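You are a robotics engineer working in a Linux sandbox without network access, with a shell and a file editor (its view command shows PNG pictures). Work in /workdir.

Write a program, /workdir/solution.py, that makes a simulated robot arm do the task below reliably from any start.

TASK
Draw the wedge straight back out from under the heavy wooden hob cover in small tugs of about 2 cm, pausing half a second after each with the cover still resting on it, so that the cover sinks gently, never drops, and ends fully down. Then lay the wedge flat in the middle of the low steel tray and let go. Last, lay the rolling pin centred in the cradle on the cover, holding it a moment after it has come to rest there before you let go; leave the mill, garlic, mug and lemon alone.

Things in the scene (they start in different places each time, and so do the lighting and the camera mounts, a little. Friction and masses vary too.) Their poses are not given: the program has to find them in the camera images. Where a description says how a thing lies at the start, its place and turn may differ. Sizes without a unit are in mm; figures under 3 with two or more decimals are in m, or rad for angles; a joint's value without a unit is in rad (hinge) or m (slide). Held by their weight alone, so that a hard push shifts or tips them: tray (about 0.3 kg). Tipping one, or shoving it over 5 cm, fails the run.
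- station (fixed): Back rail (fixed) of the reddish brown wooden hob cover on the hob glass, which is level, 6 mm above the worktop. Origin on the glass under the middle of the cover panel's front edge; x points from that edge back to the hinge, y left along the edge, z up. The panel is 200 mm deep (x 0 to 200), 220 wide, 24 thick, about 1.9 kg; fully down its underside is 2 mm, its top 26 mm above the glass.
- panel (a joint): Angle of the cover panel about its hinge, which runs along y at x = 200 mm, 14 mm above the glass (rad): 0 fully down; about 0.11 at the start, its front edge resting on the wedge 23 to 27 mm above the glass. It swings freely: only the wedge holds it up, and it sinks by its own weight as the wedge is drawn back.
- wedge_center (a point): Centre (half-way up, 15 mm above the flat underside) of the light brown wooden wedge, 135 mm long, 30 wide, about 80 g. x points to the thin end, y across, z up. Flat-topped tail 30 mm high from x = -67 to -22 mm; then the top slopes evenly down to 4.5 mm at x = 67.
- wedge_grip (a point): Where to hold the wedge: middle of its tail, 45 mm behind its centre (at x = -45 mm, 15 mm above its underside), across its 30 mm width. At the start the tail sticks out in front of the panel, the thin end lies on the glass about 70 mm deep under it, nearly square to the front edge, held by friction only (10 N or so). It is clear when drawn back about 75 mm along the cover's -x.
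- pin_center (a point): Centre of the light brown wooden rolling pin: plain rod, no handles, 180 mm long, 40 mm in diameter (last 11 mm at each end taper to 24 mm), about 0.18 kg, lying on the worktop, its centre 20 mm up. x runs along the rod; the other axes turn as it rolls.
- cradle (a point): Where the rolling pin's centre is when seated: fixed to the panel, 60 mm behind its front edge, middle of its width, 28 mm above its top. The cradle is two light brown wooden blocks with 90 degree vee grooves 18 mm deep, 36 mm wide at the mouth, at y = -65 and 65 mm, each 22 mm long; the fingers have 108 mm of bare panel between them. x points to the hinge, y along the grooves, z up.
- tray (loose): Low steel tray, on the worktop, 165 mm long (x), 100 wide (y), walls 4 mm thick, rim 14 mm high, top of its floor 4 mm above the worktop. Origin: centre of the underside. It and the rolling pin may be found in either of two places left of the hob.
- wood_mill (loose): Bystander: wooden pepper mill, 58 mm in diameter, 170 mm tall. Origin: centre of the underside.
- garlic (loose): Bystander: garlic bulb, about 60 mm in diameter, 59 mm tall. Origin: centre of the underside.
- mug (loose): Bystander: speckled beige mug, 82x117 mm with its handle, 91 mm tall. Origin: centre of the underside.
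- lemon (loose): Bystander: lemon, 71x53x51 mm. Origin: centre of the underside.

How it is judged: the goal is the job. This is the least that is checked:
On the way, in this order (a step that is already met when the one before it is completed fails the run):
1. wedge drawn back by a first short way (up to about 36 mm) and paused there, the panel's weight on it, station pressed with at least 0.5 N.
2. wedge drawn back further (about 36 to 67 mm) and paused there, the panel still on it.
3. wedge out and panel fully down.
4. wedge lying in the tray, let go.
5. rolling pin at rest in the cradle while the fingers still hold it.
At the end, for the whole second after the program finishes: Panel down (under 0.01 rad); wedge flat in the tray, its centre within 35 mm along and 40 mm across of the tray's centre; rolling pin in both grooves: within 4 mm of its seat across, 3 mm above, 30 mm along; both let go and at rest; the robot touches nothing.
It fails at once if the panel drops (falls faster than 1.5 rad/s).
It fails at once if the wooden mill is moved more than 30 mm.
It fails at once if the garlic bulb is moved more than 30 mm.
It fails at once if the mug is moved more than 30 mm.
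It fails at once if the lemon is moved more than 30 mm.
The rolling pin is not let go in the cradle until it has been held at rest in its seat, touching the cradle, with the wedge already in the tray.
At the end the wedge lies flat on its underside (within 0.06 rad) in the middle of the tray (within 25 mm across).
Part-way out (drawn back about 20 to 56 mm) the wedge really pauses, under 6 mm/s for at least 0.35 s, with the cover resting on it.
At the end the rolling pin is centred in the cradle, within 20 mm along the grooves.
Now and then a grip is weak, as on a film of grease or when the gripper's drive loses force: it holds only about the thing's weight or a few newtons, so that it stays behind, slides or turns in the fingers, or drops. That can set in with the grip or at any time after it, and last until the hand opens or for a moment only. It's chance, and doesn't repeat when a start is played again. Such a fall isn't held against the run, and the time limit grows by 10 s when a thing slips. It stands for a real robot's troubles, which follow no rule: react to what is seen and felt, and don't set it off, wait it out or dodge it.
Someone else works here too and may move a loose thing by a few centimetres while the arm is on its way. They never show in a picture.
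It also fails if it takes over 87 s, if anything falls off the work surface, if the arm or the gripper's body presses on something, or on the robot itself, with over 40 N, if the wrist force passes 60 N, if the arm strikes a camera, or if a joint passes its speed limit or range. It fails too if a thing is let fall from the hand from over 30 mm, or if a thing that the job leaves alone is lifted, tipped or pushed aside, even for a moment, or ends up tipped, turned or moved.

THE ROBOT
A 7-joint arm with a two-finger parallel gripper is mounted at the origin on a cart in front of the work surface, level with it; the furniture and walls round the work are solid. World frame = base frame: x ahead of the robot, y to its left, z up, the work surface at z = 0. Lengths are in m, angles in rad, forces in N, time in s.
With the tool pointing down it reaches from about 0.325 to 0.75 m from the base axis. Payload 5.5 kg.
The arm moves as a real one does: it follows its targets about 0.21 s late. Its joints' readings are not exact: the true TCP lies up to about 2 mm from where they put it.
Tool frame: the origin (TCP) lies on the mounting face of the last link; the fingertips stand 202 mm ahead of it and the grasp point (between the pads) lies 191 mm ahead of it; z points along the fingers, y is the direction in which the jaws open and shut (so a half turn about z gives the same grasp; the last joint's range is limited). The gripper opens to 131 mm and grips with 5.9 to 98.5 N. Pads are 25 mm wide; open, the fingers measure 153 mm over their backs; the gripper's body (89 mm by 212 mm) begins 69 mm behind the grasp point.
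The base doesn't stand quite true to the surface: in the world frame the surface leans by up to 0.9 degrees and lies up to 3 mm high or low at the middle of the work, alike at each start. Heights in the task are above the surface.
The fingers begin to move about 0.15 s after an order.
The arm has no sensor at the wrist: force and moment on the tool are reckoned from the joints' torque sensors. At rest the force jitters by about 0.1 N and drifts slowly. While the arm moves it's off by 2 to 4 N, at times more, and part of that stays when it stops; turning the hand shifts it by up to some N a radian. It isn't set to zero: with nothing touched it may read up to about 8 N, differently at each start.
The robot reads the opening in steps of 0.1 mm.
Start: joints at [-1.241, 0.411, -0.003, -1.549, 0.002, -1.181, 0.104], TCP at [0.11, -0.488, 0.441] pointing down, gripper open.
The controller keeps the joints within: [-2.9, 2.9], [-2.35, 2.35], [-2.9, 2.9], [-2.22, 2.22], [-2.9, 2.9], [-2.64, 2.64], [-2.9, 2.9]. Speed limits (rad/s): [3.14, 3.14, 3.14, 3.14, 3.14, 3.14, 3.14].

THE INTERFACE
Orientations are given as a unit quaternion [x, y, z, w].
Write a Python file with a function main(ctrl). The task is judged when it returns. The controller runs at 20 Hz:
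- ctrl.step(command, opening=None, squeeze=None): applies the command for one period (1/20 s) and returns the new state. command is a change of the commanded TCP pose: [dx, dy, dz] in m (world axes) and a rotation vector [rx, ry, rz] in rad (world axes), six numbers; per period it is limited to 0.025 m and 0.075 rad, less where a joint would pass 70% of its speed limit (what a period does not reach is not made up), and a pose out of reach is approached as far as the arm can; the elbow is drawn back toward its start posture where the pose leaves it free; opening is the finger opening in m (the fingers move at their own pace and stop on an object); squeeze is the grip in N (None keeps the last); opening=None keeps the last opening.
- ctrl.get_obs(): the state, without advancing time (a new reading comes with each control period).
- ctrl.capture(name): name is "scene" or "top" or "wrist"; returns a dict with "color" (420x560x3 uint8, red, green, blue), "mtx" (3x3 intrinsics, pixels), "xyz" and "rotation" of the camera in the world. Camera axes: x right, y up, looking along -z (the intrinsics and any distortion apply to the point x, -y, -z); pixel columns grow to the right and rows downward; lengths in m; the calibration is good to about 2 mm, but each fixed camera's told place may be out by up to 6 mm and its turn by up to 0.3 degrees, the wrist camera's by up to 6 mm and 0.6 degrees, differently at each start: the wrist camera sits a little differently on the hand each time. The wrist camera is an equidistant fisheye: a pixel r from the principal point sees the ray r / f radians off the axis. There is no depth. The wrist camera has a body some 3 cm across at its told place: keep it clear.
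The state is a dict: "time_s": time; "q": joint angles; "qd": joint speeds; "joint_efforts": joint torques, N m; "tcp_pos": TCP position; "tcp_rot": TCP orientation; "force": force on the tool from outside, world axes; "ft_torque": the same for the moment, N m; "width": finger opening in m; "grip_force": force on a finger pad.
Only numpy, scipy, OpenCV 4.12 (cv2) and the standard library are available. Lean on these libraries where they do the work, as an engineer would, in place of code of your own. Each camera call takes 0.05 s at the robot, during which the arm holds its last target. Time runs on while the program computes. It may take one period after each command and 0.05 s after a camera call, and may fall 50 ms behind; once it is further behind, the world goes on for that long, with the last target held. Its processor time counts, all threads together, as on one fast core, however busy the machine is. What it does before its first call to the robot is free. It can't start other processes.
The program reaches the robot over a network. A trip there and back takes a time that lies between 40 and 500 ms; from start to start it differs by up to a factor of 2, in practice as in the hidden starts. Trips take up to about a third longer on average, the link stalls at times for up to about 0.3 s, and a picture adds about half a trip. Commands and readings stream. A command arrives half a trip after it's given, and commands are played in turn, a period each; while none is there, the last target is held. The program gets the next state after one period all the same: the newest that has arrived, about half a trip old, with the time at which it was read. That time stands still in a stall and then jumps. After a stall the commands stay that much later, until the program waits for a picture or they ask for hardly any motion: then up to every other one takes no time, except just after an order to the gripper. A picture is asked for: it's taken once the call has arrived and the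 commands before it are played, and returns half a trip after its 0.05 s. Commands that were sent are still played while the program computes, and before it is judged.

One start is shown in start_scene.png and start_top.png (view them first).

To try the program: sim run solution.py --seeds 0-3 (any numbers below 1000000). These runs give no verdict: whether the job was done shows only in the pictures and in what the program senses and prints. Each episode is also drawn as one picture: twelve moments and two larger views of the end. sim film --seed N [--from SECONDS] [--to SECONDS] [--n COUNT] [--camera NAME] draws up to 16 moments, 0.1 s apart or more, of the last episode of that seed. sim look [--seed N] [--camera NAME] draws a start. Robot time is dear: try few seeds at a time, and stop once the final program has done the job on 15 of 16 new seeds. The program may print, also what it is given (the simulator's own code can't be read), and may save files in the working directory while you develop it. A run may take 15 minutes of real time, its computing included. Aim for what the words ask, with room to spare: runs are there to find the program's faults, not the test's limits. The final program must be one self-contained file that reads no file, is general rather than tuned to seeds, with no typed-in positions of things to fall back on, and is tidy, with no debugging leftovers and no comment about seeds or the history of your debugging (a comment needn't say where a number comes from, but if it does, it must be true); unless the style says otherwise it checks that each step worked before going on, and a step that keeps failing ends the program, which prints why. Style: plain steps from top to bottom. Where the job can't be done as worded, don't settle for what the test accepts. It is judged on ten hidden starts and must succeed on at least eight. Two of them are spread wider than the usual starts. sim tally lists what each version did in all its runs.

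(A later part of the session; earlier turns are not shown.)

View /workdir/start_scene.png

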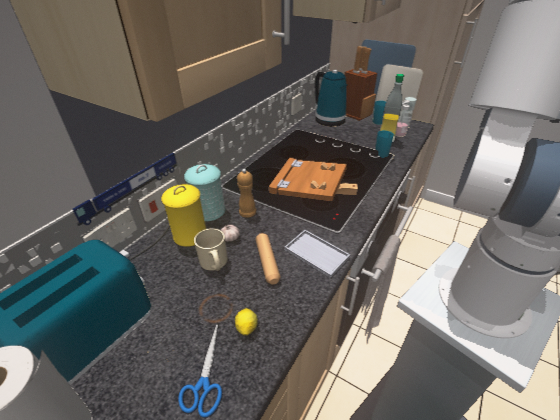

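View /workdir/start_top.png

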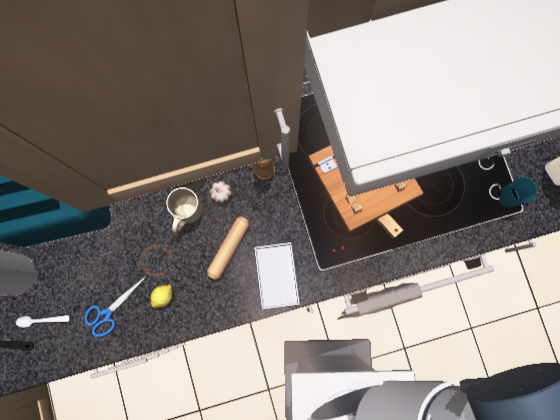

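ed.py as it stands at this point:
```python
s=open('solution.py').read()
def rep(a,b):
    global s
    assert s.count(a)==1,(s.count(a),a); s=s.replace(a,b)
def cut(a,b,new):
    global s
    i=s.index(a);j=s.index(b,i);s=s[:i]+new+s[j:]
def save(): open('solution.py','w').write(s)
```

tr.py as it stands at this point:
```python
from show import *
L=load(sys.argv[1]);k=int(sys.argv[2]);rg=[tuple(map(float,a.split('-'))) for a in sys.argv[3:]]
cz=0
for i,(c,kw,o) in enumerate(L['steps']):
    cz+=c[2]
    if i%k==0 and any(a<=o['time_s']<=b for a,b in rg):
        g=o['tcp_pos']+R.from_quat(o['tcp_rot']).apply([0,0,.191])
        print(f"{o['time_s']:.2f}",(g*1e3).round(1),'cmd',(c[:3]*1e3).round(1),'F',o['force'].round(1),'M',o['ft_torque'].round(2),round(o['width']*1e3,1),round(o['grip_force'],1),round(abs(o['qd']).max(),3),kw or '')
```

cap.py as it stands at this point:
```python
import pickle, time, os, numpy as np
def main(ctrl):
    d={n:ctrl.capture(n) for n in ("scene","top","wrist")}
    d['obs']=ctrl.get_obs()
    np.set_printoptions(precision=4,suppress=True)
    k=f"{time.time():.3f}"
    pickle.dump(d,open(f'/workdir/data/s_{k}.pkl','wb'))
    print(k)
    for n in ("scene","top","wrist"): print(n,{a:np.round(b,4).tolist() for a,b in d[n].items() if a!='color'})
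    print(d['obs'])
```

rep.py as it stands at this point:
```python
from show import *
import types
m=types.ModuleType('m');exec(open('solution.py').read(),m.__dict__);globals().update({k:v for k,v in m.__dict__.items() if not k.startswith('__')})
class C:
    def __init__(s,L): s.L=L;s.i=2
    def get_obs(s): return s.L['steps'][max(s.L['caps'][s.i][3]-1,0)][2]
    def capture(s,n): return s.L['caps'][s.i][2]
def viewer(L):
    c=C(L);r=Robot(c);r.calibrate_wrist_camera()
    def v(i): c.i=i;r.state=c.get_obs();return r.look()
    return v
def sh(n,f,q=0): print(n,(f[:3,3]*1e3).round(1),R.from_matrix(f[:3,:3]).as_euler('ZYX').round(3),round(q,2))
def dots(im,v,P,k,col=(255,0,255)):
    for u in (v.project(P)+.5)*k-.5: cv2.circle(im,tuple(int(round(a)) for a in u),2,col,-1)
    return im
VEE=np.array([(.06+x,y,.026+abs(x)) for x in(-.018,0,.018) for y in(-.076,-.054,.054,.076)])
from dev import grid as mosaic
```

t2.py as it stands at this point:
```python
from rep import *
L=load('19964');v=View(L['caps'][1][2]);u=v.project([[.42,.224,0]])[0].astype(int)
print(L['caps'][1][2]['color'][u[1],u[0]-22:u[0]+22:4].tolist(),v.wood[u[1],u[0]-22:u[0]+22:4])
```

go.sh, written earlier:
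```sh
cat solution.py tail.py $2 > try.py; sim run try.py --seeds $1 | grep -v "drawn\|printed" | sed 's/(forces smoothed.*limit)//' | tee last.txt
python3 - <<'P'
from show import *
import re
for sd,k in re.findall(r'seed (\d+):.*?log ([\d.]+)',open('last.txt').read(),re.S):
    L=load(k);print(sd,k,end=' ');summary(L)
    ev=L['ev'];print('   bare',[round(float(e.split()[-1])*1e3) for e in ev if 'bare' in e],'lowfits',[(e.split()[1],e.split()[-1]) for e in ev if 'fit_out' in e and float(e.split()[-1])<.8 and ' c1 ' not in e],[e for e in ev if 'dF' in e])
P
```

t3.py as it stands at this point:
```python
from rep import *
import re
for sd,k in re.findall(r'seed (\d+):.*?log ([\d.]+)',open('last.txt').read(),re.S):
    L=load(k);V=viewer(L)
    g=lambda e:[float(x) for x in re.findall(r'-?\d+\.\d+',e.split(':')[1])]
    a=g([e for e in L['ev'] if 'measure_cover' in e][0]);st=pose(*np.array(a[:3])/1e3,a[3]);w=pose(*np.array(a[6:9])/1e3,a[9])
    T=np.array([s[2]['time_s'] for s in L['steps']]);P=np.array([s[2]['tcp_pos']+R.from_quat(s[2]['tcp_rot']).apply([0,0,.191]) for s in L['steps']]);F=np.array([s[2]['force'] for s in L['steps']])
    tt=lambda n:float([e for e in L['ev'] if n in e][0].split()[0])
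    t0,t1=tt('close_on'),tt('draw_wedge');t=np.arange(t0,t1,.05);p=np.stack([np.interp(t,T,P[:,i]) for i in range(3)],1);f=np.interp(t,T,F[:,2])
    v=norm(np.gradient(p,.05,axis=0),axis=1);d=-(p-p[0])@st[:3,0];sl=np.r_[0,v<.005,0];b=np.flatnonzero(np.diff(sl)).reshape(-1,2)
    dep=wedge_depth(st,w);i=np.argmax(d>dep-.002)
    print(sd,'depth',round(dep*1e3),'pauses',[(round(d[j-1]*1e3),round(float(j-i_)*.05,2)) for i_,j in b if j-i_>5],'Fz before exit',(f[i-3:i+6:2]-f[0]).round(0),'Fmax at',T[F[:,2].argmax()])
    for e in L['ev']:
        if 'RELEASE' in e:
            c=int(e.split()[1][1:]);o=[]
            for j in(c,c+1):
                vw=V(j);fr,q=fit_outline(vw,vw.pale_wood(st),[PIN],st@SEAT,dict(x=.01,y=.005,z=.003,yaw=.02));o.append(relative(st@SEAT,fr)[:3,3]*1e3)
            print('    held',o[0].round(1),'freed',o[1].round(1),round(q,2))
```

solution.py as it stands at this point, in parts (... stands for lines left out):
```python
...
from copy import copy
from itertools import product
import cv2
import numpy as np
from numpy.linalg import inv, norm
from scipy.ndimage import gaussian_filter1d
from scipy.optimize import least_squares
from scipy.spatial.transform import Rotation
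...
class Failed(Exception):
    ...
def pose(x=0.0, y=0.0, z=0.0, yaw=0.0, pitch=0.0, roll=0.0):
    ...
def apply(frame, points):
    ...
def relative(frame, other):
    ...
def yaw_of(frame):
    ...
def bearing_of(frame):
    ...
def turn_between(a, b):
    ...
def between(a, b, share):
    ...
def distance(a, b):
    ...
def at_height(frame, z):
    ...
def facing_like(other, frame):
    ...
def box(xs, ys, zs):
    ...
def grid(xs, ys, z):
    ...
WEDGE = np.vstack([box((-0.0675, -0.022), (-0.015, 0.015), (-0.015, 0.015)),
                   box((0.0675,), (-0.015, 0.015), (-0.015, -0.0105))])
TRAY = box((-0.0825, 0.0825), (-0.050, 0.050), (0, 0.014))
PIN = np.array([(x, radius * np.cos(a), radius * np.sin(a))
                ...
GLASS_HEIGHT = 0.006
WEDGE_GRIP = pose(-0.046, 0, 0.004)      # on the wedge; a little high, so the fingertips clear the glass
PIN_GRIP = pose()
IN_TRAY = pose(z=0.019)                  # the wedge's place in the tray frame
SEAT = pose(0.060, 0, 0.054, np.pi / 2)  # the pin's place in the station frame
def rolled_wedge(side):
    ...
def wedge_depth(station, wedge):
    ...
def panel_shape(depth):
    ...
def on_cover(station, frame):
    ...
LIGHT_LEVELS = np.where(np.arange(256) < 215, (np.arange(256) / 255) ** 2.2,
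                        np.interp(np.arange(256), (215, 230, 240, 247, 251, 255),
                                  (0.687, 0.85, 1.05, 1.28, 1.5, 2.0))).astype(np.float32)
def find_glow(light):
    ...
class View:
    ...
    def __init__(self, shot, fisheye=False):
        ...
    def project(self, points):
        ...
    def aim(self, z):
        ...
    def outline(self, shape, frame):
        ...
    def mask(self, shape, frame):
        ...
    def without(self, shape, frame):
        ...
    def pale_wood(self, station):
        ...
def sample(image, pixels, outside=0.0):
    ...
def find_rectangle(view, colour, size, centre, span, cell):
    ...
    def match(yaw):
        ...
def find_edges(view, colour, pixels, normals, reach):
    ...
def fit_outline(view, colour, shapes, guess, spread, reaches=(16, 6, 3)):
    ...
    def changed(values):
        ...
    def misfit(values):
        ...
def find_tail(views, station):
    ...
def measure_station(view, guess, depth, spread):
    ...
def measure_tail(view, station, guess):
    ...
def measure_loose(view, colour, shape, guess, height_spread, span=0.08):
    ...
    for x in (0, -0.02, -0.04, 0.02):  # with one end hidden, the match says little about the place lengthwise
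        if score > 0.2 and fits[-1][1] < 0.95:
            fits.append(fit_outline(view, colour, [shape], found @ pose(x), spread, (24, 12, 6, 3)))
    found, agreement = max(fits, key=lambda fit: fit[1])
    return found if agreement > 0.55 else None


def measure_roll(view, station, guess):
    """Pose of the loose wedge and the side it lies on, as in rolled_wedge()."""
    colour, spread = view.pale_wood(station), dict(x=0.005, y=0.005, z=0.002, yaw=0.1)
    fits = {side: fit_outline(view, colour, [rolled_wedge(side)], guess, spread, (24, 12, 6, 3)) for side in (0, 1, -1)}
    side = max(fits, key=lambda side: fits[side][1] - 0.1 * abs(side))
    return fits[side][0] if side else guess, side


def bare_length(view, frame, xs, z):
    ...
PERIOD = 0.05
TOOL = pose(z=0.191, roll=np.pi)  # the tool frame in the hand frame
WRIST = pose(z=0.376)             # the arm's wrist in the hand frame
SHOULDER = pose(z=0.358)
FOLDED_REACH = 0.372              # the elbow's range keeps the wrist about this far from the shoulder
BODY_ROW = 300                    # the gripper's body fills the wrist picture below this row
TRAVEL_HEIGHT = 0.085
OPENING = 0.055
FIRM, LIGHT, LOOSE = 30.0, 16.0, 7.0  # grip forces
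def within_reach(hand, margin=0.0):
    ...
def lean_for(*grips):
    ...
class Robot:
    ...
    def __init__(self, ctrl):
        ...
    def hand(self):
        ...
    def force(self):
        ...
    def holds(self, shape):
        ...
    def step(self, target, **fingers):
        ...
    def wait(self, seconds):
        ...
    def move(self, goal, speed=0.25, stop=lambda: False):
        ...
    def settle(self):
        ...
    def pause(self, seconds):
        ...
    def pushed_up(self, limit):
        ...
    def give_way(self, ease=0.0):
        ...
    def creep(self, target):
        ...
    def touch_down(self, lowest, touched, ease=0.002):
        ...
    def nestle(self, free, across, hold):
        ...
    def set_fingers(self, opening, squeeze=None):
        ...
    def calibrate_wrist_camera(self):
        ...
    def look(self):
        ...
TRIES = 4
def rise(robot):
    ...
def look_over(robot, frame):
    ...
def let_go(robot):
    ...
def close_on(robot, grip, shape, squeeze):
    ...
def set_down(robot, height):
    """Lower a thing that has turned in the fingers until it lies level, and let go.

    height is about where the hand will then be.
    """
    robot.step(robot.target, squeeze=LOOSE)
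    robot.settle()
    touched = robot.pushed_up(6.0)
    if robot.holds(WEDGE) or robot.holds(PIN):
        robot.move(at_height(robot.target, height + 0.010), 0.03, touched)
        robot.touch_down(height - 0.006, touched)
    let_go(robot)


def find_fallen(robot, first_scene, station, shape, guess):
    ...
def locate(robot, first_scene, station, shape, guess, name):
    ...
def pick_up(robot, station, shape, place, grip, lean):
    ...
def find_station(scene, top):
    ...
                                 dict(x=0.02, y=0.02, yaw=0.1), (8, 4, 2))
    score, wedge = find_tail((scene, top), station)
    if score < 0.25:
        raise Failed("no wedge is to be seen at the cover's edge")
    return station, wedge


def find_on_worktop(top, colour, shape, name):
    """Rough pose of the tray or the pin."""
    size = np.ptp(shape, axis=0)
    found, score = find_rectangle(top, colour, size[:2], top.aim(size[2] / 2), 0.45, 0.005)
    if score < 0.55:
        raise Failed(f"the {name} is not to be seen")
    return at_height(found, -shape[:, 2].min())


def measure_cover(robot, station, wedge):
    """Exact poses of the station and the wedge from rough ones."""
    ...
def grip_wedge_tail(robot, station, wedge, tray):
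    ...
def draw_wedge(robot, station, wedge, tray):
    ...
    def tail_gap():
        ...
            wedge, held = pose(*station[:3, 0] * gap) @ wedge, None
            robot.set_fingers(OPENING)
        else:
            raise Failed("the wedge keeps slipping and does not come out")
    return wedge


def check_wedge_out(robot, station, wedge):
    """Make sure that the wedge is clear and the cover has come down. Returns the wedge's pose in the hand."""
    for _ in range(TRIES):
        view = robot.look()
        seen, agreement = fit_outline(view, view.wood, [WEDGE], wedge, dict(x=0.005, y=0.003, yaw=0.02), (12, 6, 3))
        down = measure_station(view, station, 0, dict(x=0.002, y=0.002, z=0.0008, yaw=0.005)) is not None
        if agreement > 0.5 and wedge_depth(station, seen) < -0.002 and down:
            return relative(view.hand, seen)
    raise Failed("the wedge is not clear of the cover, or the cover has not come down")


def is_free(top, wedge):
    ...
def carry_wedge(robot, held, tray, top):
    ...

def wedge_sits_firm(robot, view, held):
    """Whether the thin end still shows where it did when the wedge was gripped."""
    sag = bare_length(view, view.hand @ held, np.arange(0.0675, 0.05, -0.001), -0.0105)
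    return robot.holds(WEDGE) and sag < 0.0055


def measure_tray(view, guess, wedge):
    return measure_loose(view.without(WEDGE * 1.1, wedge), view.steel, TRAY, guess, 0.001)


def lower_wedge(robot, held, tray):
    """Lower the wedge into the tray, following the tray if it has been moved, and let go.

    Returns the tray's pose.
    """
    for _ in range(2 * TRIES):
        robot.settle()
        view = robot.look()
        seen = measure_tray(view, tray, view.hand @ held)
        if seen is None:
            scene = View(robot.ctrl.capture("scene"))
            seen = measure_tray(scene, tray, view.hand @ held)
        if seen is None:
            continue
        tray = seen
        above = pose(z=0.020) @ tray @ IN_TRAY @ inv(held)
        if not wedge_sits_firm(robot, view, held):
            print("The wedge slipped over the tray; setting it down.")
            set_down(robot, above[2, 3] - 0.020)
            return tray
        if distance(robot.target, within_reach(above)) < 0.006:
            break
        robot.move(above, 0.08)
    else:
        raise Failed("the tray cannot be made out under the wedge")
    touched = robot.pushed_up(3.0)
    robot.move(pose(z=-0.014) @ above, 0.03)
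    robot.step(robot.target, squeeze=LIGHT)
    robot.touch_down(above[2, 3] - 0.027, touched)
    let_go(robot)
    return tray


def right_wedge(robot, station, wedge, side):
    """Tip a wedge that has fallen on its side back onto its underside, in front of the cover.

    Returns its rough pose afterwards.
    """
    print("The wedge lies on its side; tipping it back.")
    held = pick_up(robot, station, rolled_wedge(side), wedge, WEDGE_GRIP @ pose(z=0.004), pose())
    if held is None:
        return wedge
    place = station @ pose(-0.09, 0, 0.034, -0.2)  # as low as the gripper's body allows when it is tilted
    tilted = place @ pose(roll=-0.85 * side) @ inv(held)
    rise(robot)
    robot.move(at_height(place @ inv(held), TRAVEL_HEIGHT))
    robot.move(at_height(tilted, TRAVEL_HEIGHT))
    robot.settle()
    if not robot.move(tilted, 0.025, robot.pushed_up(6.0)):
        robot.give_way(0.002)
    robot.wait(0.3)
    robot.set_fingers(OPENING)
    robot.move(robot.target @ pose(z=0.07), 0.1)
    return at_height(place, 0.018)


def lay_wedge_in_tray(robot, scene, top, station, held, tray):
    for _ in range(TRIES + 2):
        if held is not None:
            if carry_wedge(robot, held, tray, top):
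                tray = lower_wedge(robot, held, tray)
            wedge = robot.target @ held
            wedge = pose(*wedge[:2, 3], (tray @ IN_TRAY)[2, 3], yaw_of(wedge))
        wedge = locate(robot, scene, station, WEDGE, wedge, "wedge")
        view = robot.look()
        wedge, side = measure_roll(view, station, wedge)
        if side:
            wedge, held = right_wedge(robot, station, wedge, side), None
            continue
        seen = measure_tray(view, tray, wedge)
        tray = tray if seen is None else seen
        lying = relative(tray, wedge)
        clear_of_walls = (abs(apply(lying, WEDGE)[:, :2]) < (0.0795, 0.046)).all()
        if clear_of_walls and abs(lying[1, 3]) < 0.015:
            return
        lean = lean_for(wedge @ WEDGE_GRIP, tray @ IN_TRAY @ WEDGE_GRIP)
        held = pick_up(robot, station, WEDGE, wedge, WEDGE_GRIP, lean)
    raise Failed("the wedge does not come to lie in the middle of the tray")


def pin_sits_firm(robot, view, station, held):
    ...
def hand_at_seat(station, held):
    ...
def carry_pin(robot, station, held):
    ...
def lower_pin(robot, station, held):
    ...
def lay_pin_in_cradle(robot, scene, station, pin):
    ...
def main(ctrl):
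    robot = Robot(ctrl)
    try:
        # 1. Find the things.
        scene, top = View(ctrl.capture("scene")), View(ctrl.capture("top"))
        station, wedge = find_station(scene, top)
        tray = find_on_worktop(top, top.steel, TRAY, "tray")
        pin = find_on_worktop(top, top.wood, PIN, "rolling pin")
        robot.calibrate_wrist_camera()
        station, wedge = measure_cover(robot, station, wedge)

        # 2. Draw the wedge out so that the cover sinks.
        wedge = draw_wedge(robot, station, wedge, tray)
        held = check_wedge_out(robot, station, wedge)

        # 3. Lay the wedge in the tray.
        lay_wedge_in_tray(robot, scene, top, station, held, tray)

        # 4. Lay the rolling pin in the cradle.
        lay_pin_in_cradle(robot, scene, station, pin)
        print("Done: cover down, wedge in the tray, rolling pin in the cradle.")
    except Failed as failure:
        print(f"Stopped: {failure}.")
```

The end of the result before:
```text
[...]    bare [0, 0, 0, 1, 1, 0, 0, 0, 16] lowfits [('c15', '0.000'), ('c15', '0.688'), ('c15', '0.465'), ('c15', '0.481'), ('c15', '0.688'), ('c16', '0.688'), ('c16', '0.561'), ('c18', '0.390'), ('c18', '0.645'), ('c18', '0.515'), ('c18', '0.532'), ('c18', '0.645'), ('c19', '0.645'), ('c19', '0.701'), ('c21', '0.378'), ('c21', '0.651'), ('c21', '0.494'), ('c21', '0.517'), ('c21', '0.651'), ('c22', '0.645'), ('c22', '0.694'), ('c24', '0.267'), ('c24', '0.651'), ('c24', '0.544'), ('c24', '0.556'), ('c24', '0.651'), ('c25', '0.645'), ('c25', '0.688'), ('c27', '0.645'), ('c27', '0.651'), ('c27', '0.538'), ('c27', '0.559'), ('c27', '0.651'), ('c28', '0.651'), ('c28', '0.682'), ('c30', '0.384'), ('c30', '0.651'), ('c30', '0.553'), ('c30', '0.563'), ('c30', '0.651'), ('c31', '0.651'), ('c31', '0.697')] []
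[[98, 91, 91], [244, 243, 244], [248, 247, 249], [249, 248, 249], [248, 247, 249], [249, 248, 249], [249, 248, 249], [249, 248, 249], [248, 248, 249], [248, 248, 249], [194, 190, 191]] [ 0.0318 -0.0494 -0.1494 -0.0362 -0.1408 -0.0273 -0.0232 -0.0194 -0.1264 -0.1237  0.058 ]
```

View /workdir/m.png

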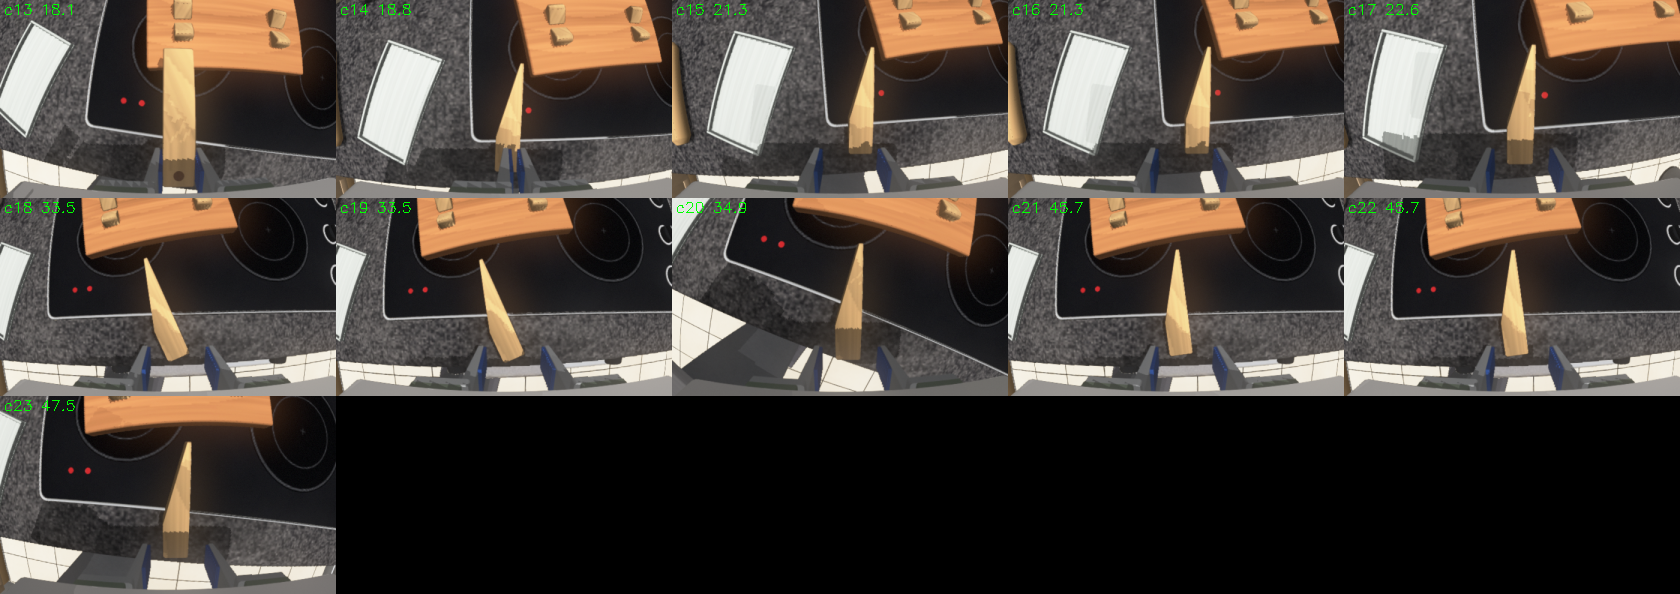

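```bash
cd /workdir; python3 - <<'E'
from ed import *
cut("    held = pick_up(robot, station, rolled_wedge","def lay_wedge_in_tray",'''    # Only a shallow grip lets the wedge stand on its edge, past its balance, with the gripper's body clear.
    held = pick_up(robot, station, rolled_wedge(side), wedge, WEDGE_GRIP @ pose(z=0.012), pose())
    if held is None:
        return wedge
    place = station @ pose(-0.083, 0, 0.021, -0.2)
    tilted = place @ pose(roll=-0.82 * side) @ inv(held)
    rise(robot)
    robot.move(at_height(place @ inv(held), TRAVEL_HEIGHT + 0.01))
    robot.move(pose(z=0.04) @ tilted)
    robot.move(pose(z=0.008) @ tilted, 0.05)
    robot.settle()
    robot.touch_down(tilted[2, 3] - 0.008, robot.pushed_up(3.0), ease=0.001)
    robot.set_fingers(OPENING)
    robot.move(robot.target @ pose(z=0.07), 0.08)
    return at_height(place, 0.018)


''')
save()
E
(cat inj.py; echo "_arm('carry_wedge',2.7,.0302,.3);TRIES=2") > iB.py; bash go.sh 16 iB.py | cut -c1-200; python3 show.py '' 18 50 | grep "locate\|pick_up"; python3 tr.py '' 4 29.5-34
```

View /workdir/m.png

```text
seed 16: ran (73.6 s, 0.97 s of it while the program computed)
  peaks : {'wrist_N': 12.55, 'joint_speed': 0.49}; upsets: ['tray was moved 20 mm at 18.1 s']
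    18.3 INJECT (18.2083, 0.0302, 0.3)
    18.8 The wedge slipped on the way; setting it down to grip it again.
    21.3 The wedge lies on its side; tipping it back.
    53.2 The rolling pin slipped on the way; setting it down to grip it again.
    72.0 Done: cover down, wedge in the tray, rolling pin in the cradle.
    log 20512.375
1 run
16 20512.375 clear 0.084 at 62.0667 qmin [-1.24  0.28 -0.54 -2.1  -0.03 -1.61 -2.26] qmax [ 1.18  1.04  0.44 -1.14  0.39 -0.27  0.82]
   bare [0, 0, 0, 1, 1, 0, 0, 0, 17, 1, 0, 0, 1, 1, 1, 1, 1] lowfits [('c15', '0.000'), ('c15', '0.683'), ('c15', '0.476'), ('c15', '0.504'), ('c15', '0.683'), ('c16', '0.677'), ('c16', '0.598'), ('c1
21.31 c15 locate: [454.0, 36.3, 12.1] [0.164, 0.0, 0.0]
24.63 c17 pick_up: [47.1, 0.0, -15.8] [0.0, 0.0, 0.0]
34.68 c18 locate: [484.8, -129.5, 25.9] [0.17, 0.0, 0.0]
38.16 c20 pick_up: [44.5, 0.0, -15.2] [0.0, 0.24, 0.0]
47.75 c29 locate: [440.5, 205.8, 17.7] [-0.175, 0.0, 0.0]
49.42 c31 locate: [424.2, 351.8, 22.0] [0.354, 0.0, 0.0]
29.53 [ 442.2 -136.7   40.5] cmd [ 0.   0.  -0.3] F [4.5 3.3 1.7] M [-0.14 -1.   -0.66] 29.8 30.0 0.014 
29.73 [ 442.2 -136.7   39.5] cmd [ 0.   0.  -0.3] F [4.7 3.1 1.8] M [-0.13 -1.01 -0.66] 29.8 30.0 0.013 
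29.93 [ 442.2 -136.7   38.5] cmd [ 0.   0.  -0.3] F [4.4 2.8 1.9] M [-0.17 -0.94 -0.64] 29.8 30.0 0.012 
30.13 [ 442.2 -136.7   37.5] cmd [ 0.   0.  -0.3] F [4.2 3.  1.9] M [-0.19 -0.92 -0.61] 29.8 30.0 0.011 
30.32 [ 442.2 -136.7   36.5] cmd [ 0.   0.  -0.3] F [4.1 2.8 1.8] M [-0.24 -0.89 -0.57] 29.8 30.0 0.01 
30.53 [ 442.2 -136.7   35.5] cmd [ 0.   0.  -0.3] F [3.9 3.1 1.8] M [-0.21 -0.85 -0.59] 29.8 30.0 0.009 
30.73 [ 442.2 -136.6   34.6] cmd [ 0.   0.  -0.3] F [4.  2.5 3.2] M [-0.01 -0.9  -0.54] 29.8 30.0 0.009 
30.93 [ 442.  -136.5   34.2] cmd [0. 0. 0.] F [3.  1.4 9.2] M [ 0.85 -0.71 -0.34] 29.8 30.0 0.008 {'opening': 0.055, 'squeeze': None}
31.13 [ 442.  -136.4   33.6] cmd [0. 0. 0.] F [4.1 2.  2.7] M [-0.2  -0.85 -0.52] 33.6 0.2 0.016 
31.33 [ 441.8 -136.    33.6] cmd [ 0.1 -0.4  0.4] F [4.  2.5 2.2] M [-0.24 -0.84 -0.54] 54.5 0.1 0.007 
31.53 [ 441.9 -136.2   33.7] cmd [ 0.7 -3.1  2.9] F [4.4 2.7 2.1] M [-0.22 -0.93 -0.58] 54.9 0.1 0.013 
31.73 [ 441.9 -141.4   40.9] cmd [ 1.  -4.3  4.1] F [4.6 3.5 2.5] M [-0.04 -0.97 -0.65] 54.9 0.0 0.187 
31.93 [ 446.7 -157.    54.9] cmd [ 0.8 -3.6  3.4] F [4.8 3.1 2.5] M [-0.08 -1.03 -0.65] 54.9 0.0 0.285 
32.13 [ 450.7 -173.2   70.1] cmd [ 0.3 -1.1  1.1] F [3.9 2.9 2.7] M [-0.05 -0.82 -0.61] 54.9 0.0 0.258 
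32.33 [ 453.2 -183.7   80. ] cmd [-1.3  2.1  1.7] F [4.1 2.9 2.7] M [-0.03 -0.86 -0.63] 54.9 0.0 0.098 
32.53 [ 455.1 -185.7   83.3] cmd [-3.2  5.3  3.8] F [5.3 3.2 2.7] M [ 0.02 -0.96 -0.69] 54.9 0.0 0.31 
32.73 [ 452.1 -182.9   84.1] cmd [-4.7  8.1  4.5] F [5.1 2.1 2.9] M [-0.14 -1.02 -0.48] 54.9 0.0 0.705 
32.93 [ 449.4 -173.7   86.5] cmd [-5.5  9.7  3.8] F [3.9 1.5 2.6] M [-0.26 -0.79 -0.25] 55.0 0.0 1.016 
33.13 [ 445.4 -161.8   89.6] cmd [-5.2  9.5  2.2] F [5.2 2.6 2.7] M [ 0.07 -1.12 -0.13] 55.0 0.0 1.167 
33.33 [ 440.6 -149.4   92.7] cmd [-3.9  7.4  0.8] F [5.1 2.7 2.2] M [ 0.16 -1.09  0.14] 55.0 0.0 1.147 
33.52 [ 436.  -138.7   95.4] cmd [-1.9  3.8  0.1] F [4.3 2.2 1.7] M [ 0.18 -0.81  0.29] 55.0 0.0 0.951 
33.73 [ 432.4 -129.4   97.5] cmd [0. 0. 0.] F [4.3 1.7 2.5] M [-0.01 -0.74  0.45] 55.0 0.0 0.538 
33.93 [ 430.7 -126.9   98.1] cmd [0. 0. 0.] F [4.1 1.6 2.8] M [-0.01 -0.64  0.44] 55.0 0.0 0.137
```

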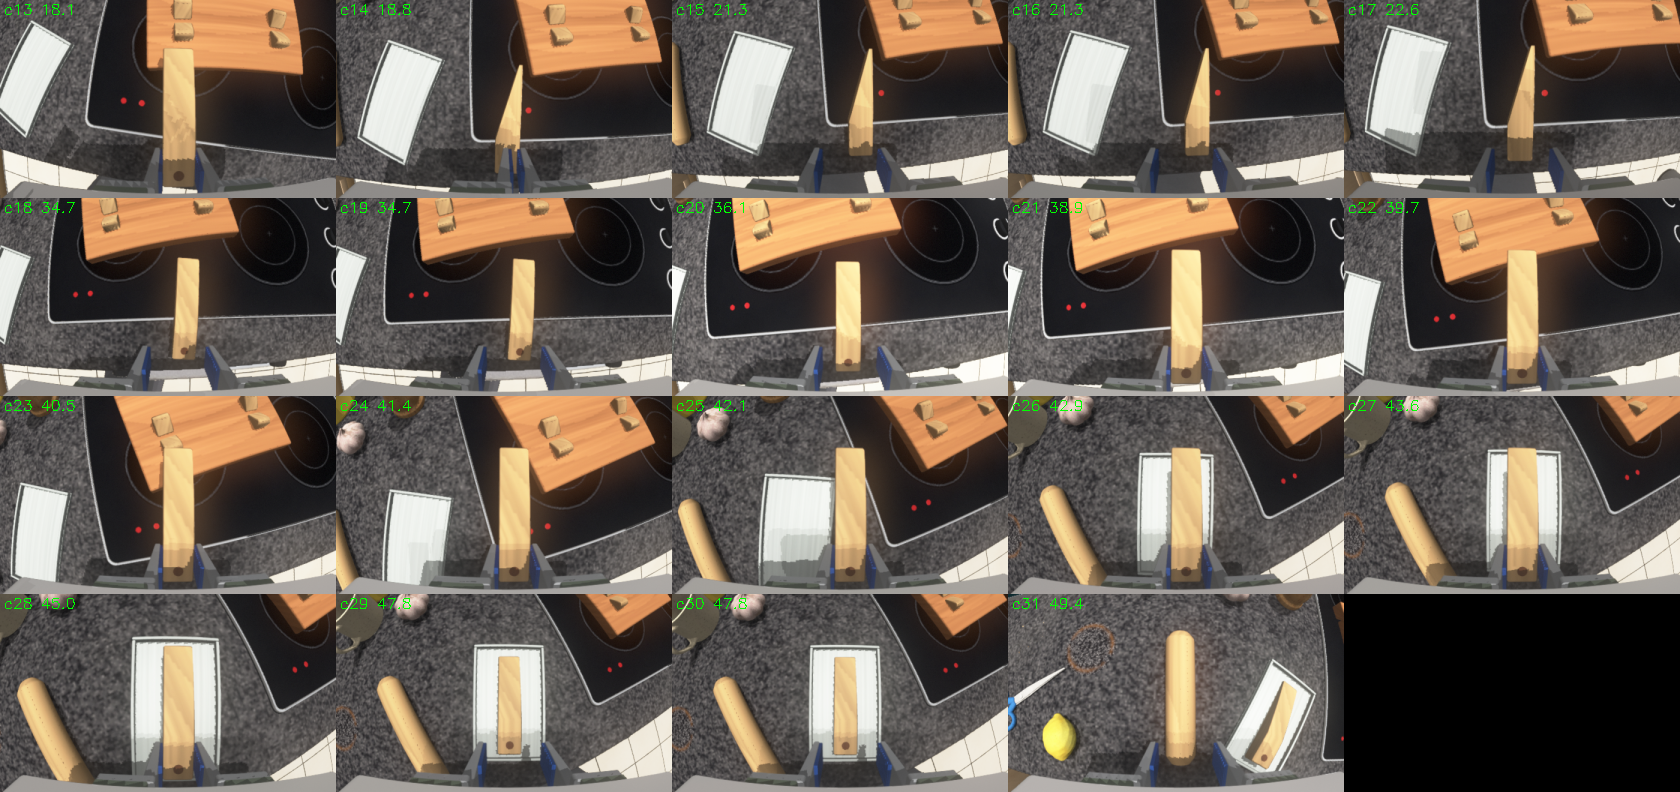

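```bash
cd /workdir; python3 show.py '' 48 62 | grep -v find_r; python3 tr.py '' 2 51.8-54.5
```

View /workdir/m.png

```text
49.42 c31 fit_outline: [424.2, 351.8, 22.0] [0.354, 0.0, 0.0] | 1.000
49.42 c31 locate: [424.2, 351.8, 22.0] [0.354, 0.0, 0.0]
50.60 c32 fit_outline: [423.6, 351.3, 22.0] [0.352, 0.0, 0.0] | 1.000
52.59 c32 close_on: True
52.59 c32 pick_up: [1.6, 0.0, -0.0] [0.0, 0.26, 0.0]
53.18 c33 fit_outline: [415.3, 347.2, 59.7] [0.351, 0.001, 0.0] | 0.516
53.18 c33 pin_sits_firm: False
53.18 PRINT The rolling pin slipped on the way; setting it down to grip it again.
55.91 c34 fit_outline: [423.8, 352.5, 22.0] [0.351, 0.0, 0.0] | 1.000
55.91 c34 locate: [423.8, 352.5, 22.0] [0.351, 0.0, 0.0]
57.09 c35 fit_outline: [423.2, 352.1, 22.0] [0.349, 0.0, 0.0] | 1.000
59.08 c35 close_on: True
59.08 c35 pick_up: [1.6, 0.0, 0.0] [0.0, 0.26, 0.0]
59.78 c36 fit_outline: [423.5, 352.5, 75.1] [0.349, -0.001, 0.0] | 1.000
59.78 c36 pin_sits_firm: True
clear 0.084 at 62.0667 qmin [-1.24  0.28 -0.54 -2.1  -0.03 -1.61 -2.26] qmax [ 1.18  1.04  0.44 -1.14  0.39 -0.27  0.82]
51.84 [423. 351.  27.] cmd [0. 0. 0.] F [4.9 3.1 2.7] M [ 0.32 -0.84  0.57] 55.0 0.0 0.081 
51.94 [422.9 350.9  24.2] cmd [0. 0. 0.] F [5.1 3.  2.5] M [ 0.31 -0.87  0.58] 55.0 0.0 0.043 
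52.04 [422.8 351.   23. ] cmd [0. 0. 0.] F [4.9 2.9 2.9] M [ 0.27 -0.83  0.56] 55.0 0.0 0.019 
52.14 [422.7 351.1  22.5] cmd [0. 0. 0.] F [4.9 3.  2.8] M [ 0.29 -0.86  0.57] 55.0 0.0 0.017 {'opening': 0.0, 'squeeze': 30.0}
52.15 [422.7 351.1  22.5] cmd [0. 0. 0.] F [4.8 3.  3. ] M [ 0.28 -0.86  0.56] 55.0 0.0 0.017 
52.34 [422.2 350.9  21.9] cmd [0. 0. 0.] F [4.9 3.  2.9] M [ 0.28 -0.88  0.57] 51.2 0.0 0.011 
52.43 [422.1 350.8  21.7] cmd [0. 0. 0.] F [5.2 2.9 3.6] M [ 0.28 -0.91  0.6 ] 39.6 30.0 0.01 
52.54 [422.1 350.8  21.7] cmd [0. 0. 0.] F [4.7 2.6 6.6] M [ 0.24 -1.05  0.57] 39.6 30.0 0.011 
52.64 [421.8 350.8  21.3] cmd [0.  0.  0.9] F [5.6 3.1 3.7] M [ 0.28 -1.05  0.6 ] 39.8 8.4 0.018 
52.74 [421.6 350.6  21.1] cmd [0. 0. 4.] F [4.8 3.8 3. ] M [ 0.44 -0.82  0.63] 39.8 7.3 0.015 
52.84 [421.9 350.2  21.3] cmd [0.  0.  6.4] F [4.4 2.9 2.7] M [ 0.23 -0.72  0.59] 39.8 7.3 0.018 
52.94 [422.5 350.3  22. ] cmd [0.  0.  7.6] F [5.6 3.6 2.5] M [ 0.37 -0.92  0.6 ] 39.8 7.3 0.066 
53.04 [420.9 348.5  24.1] cmd [0.  0.  7.2] F [4.8 2.7 0.4] M [ 0.24 -0.79  0.58] 39.8 7.3 0.199 
53.14 [421.2 348.9  34.9] cmd [0.  0.  5.4] F [4.1 3.2 2.9] M [ 0.34 -0.72  0.47] 38.7 7.9 0.261 
53.46 [423.  351.6  78.7] cmd [0. 0. 0.] F [4.9 3.3 4.9] M [ 0.23 -0.86  0.55] 0.4 0.0 0.191 {'squeeze': 7.0}
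53.56 [423.2 351.6  84.4] cmd [0. 0. 0.] F [4.6 3.  3.8] M [ 0.25 -0.77  0.52] 0.4 0.0 0.085 
53.66 [422.6 350.9  85.5] cmd [0. 0. 0.] F [4.5 3.3 3.3] M [ 0.31 -0.78  0.53] 0.4 0.0 0.032 
53.76 [422.5 350.5  85.8] cmd [0. 0. 0.] F [4.2 3.1 3. ] M [ 0.28 -0.66  0.47] 0.4 0.0 0.013 
53.86 [422.7 350.5  86.3] cmd [0. 0. 0.] F [4.  2.9 3.1] M [ 0.27 -0.66  0.46] 0.4 0.0 0.012 
53.96 [422.9 350.6  86.7] cmd [0. 0. 0.] F [4.1 3.  3. ] M [ 0.28 -0.65  0.46] 0.4 0.0 0.01 
54.06 [423.2 350.6  87.1] cmd [0. 0. 0.] F [4.3 3.  3.1] M [ 0.27 -0.67  0.48] 13.3 0.0 0.009 
54.16 [423.4 350.7  87.4] cmd [0. 0. 0.] F [3.9 3.2 3.2] M [ 0.25 -0.65  0.47] 35.5 0.0 0.009 
54.25 [423.5 350.7  87.6] cmd [0. 0. 0.] F [3.9 3.1 3.2] M [ 0.26 -0.63  0.46] 51.6 0.0 0.009 
54.36 [423.7 350.7  87.8] cmd [0.  0.  1.4] F [4.  2.8 3.2] M [ 0.23 -0.61  0.45] 54.6 0.0 0.008 
54.46 [423.7 351.   87.9] cmd [0. 0. 6.] F [4.1 2.7 3.1] M [ 0.22 -0.65  0.47] 54.9 0.0 0.021
```

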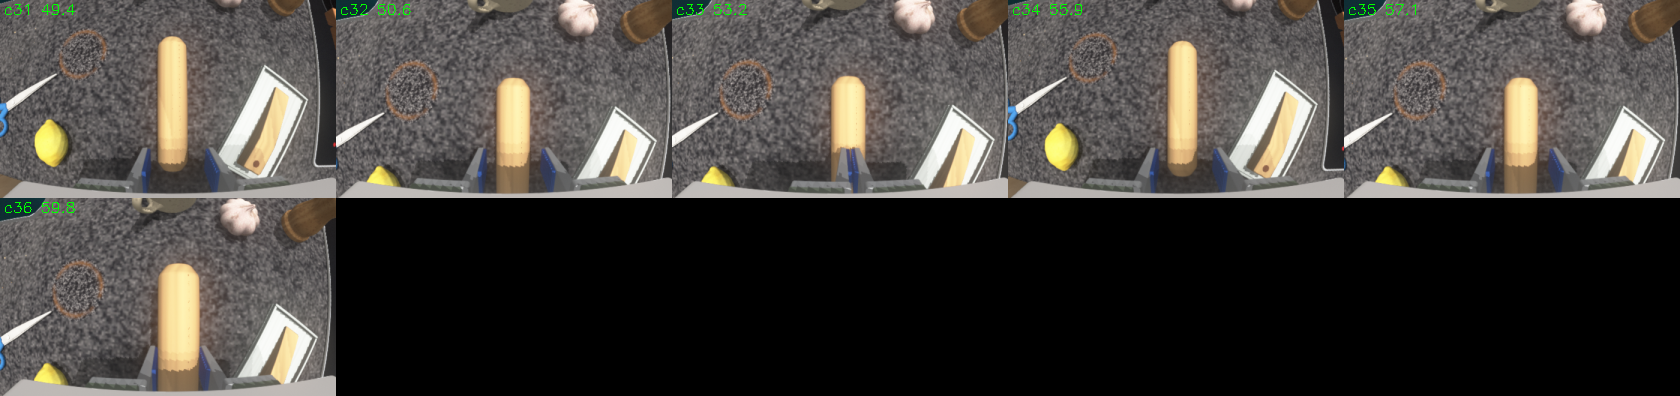

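```bash
cd /workdir; python3 - <<'E'
from ed import *
rep("    if robot.holds(WEDGE) or robot.holds(PIN):",'    if robot.state["width"] > 0.010:')
cut("def measure_tray","def lower_wedge",'')
rep('''def measure_roll(''','''def measure_tray(view, guess, wedge):
    """Pose of the tray, which is brighter than the worktop round it and may be partly behind the wedge."""
    view = view.without(WEDGE * 1.1, wedge)
    pixels = view.project(apply(guess, grid(np.arange(-0.06, 0.13, 0.005), np.arange(-0.15, 0.15, 0.005), 0)))
    bare = (sample(view.hidden, pixels, 1.0) < 0.5) & (sample(view.wood, pixels) < 1)
    if not bare.any():
        return None
    worktop = np.percentile(sample(view.steel, pixels)[bare], 45)
    return measure_loose(view, view.steel / max(1.45 * worktop, 0.6), TRAY, guess, 0.001)


def measure_roll(''')
cut("def find_on_worktop","    if score < 0.55",'''def find_on_worktop(top, colour, shape, name):
    """Rough pose of the tray or the pin. A second, stricter threshold serves in bright light."""
    size = np.ptp(shape, axis=0)
    found, score = max((find_rectangle(top, colour / level, size[:2], top.aim(size[2] / 2), 0.45, 0.005)
                        for level in (1.0, 1.5)), key=lambda match: match[1])
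''')
save()
E
sim run cap.py --seeds 100-135 > /dev/null
cat > t2.py <<'E'
from rep import *
import re
_fo=m.fit_outline;Q=[]
def fo(*a,**k):
    r=_fo(*a,**k);Q.append(r[1]);return r
m.fit_outline=fo
_fr=m.find_rectangle;SC=[]
def fr(*a,**k):
    r=_fr(*a,**k);SC.append(r[1]);return r
m.find_rectangle=fr
ims=[];rows=[]
def dr(v,items):
    im=np.clip(v.rgb,0,255).astype(np.uint8)
    for s,f in items:
        for u in v.project(apply(f,v.outline(s,f)[0])): cv2.circle(im,tuple(int(round(a)) for a in u),0,(0,255,0),-1)
    return im
for s in starts()[12:]:
    sc,tp=View(s['scene']),View(s['top']);SC.clear();st,w=find_station(sc,tp)
    tr=find_on_worktop(tp,tp.steel,TRAY,'t');pn=find_on_worktop(tp,tp.wood,PIN,'p')
    class K:
        get_obs=lambda _:s['obs']
        capture=lambda _,n:s[n]
    Robot(K()).calibrate_wrist_camera()
    ln=lambda *g:-np.arcsin(lean_for(*g)[0,2])
    rows.append([*st[:2,3],yaw_of(st),relative(st,w)[1,3],SC[0],find_tail((sc,tp),st)[0],max(SC[1:3]),max(SC[3:]),Q[-1],ln(pn),ln(w@pose(-.14),tr@IN_TRAY@WEDGE_GRIP),yaw_of(pn),yaw_of(tr)])
    ims.append(dr(tp,[(panel_shape(.07),st),(WEDGE,w),(TRAY,tr),(PIN,pn)])[130:330,130:460])
print(np.min(rows,0).round(2),np.max(rows,0).round(2),sep='\n');mosaic(ims,6)
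for f in sorted(glob.glob('data/r_*'))[5:]:
    L=pickle.load(open(f,'rb'));V=viewer(L);o=[]
    g=lambda e:[float(x) for x in re.findall(r'-?\d+\.\d+',e.split(':')[1])]
    h=g([e for e in L['ev'] if 'check_wedge' in e][0]);held=pose(*np.array(h[:3])/1e3,*h[3:])
    for e in [e for e in L['ev'] if 'measure_tray: [' in e][:2]:
        a=g(e);t=pose(*np.array(a[:3])/1e3,a[3]);v=V(int(e.split()[1][1:]));Q.clear()
        r=measure_tray(v,t@pose(.025,.02),v.hand@held);o.append((None if r is None else round(float(distance(r,t))*1e3,1),round(float(max(Q)),2)))
    print(f[7:12],o,end='; ')
E
python3 t2.py
```

View /workdir/m.png

```text
[ 0.54 -0.16  0.36 -0.06  0.59  0.53  0.86  0.85  0.79  0.14  0.08 -0.49 -0.24]
[0.6  0.01 0.56 0.05 0.77 0.74 0.99 0.95 1.   0.26 0.26 0.59 0.24]
19575 [(None, 0.08), (0.1, 0.99)]; 19579 [(0.1, 1.0), (0.1, 0.97)]; 19579 [(0.2, 1.0), (0.1, 0.99)]; 19583 [(0.2, 1.0), (0.1, 1.0)]; 19619 [(6.3, 0.97), (0.1, 0.93)]; 19624 [(0.1, 1.0), (0.1, 1.0)]; 19795 [(0.1, 1.0), (0.1, 0.99)]; 19802 [(0.1, 0.97), (0.1, 0.98)]; 19812 [(0.2, 1.0), (0.1, 0.99)]; 19832 [(23.3, 1.0), (23.6, 0.98)]; 19844 [(0.1, 1.0), (0.1, 1.0)]; 19845 [(0.1, 1.0), (0.1, 0.99)]; 19855 [(0.2, 0.93), (0.2, 0.99)]; 19869 [(0.1, 0.98), (0.1, 1.0)]; 19964 [(0.1, 1.0), (0.1, 0.99)]; 20052 [(0.1, 0.68), (0.2, 1.0)]; 20132 [(0.1, 0.67), (0.2, 0.99)]; 20355 []; 20512 [(0.3, 0.98), (0.1, 0.99)];
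```

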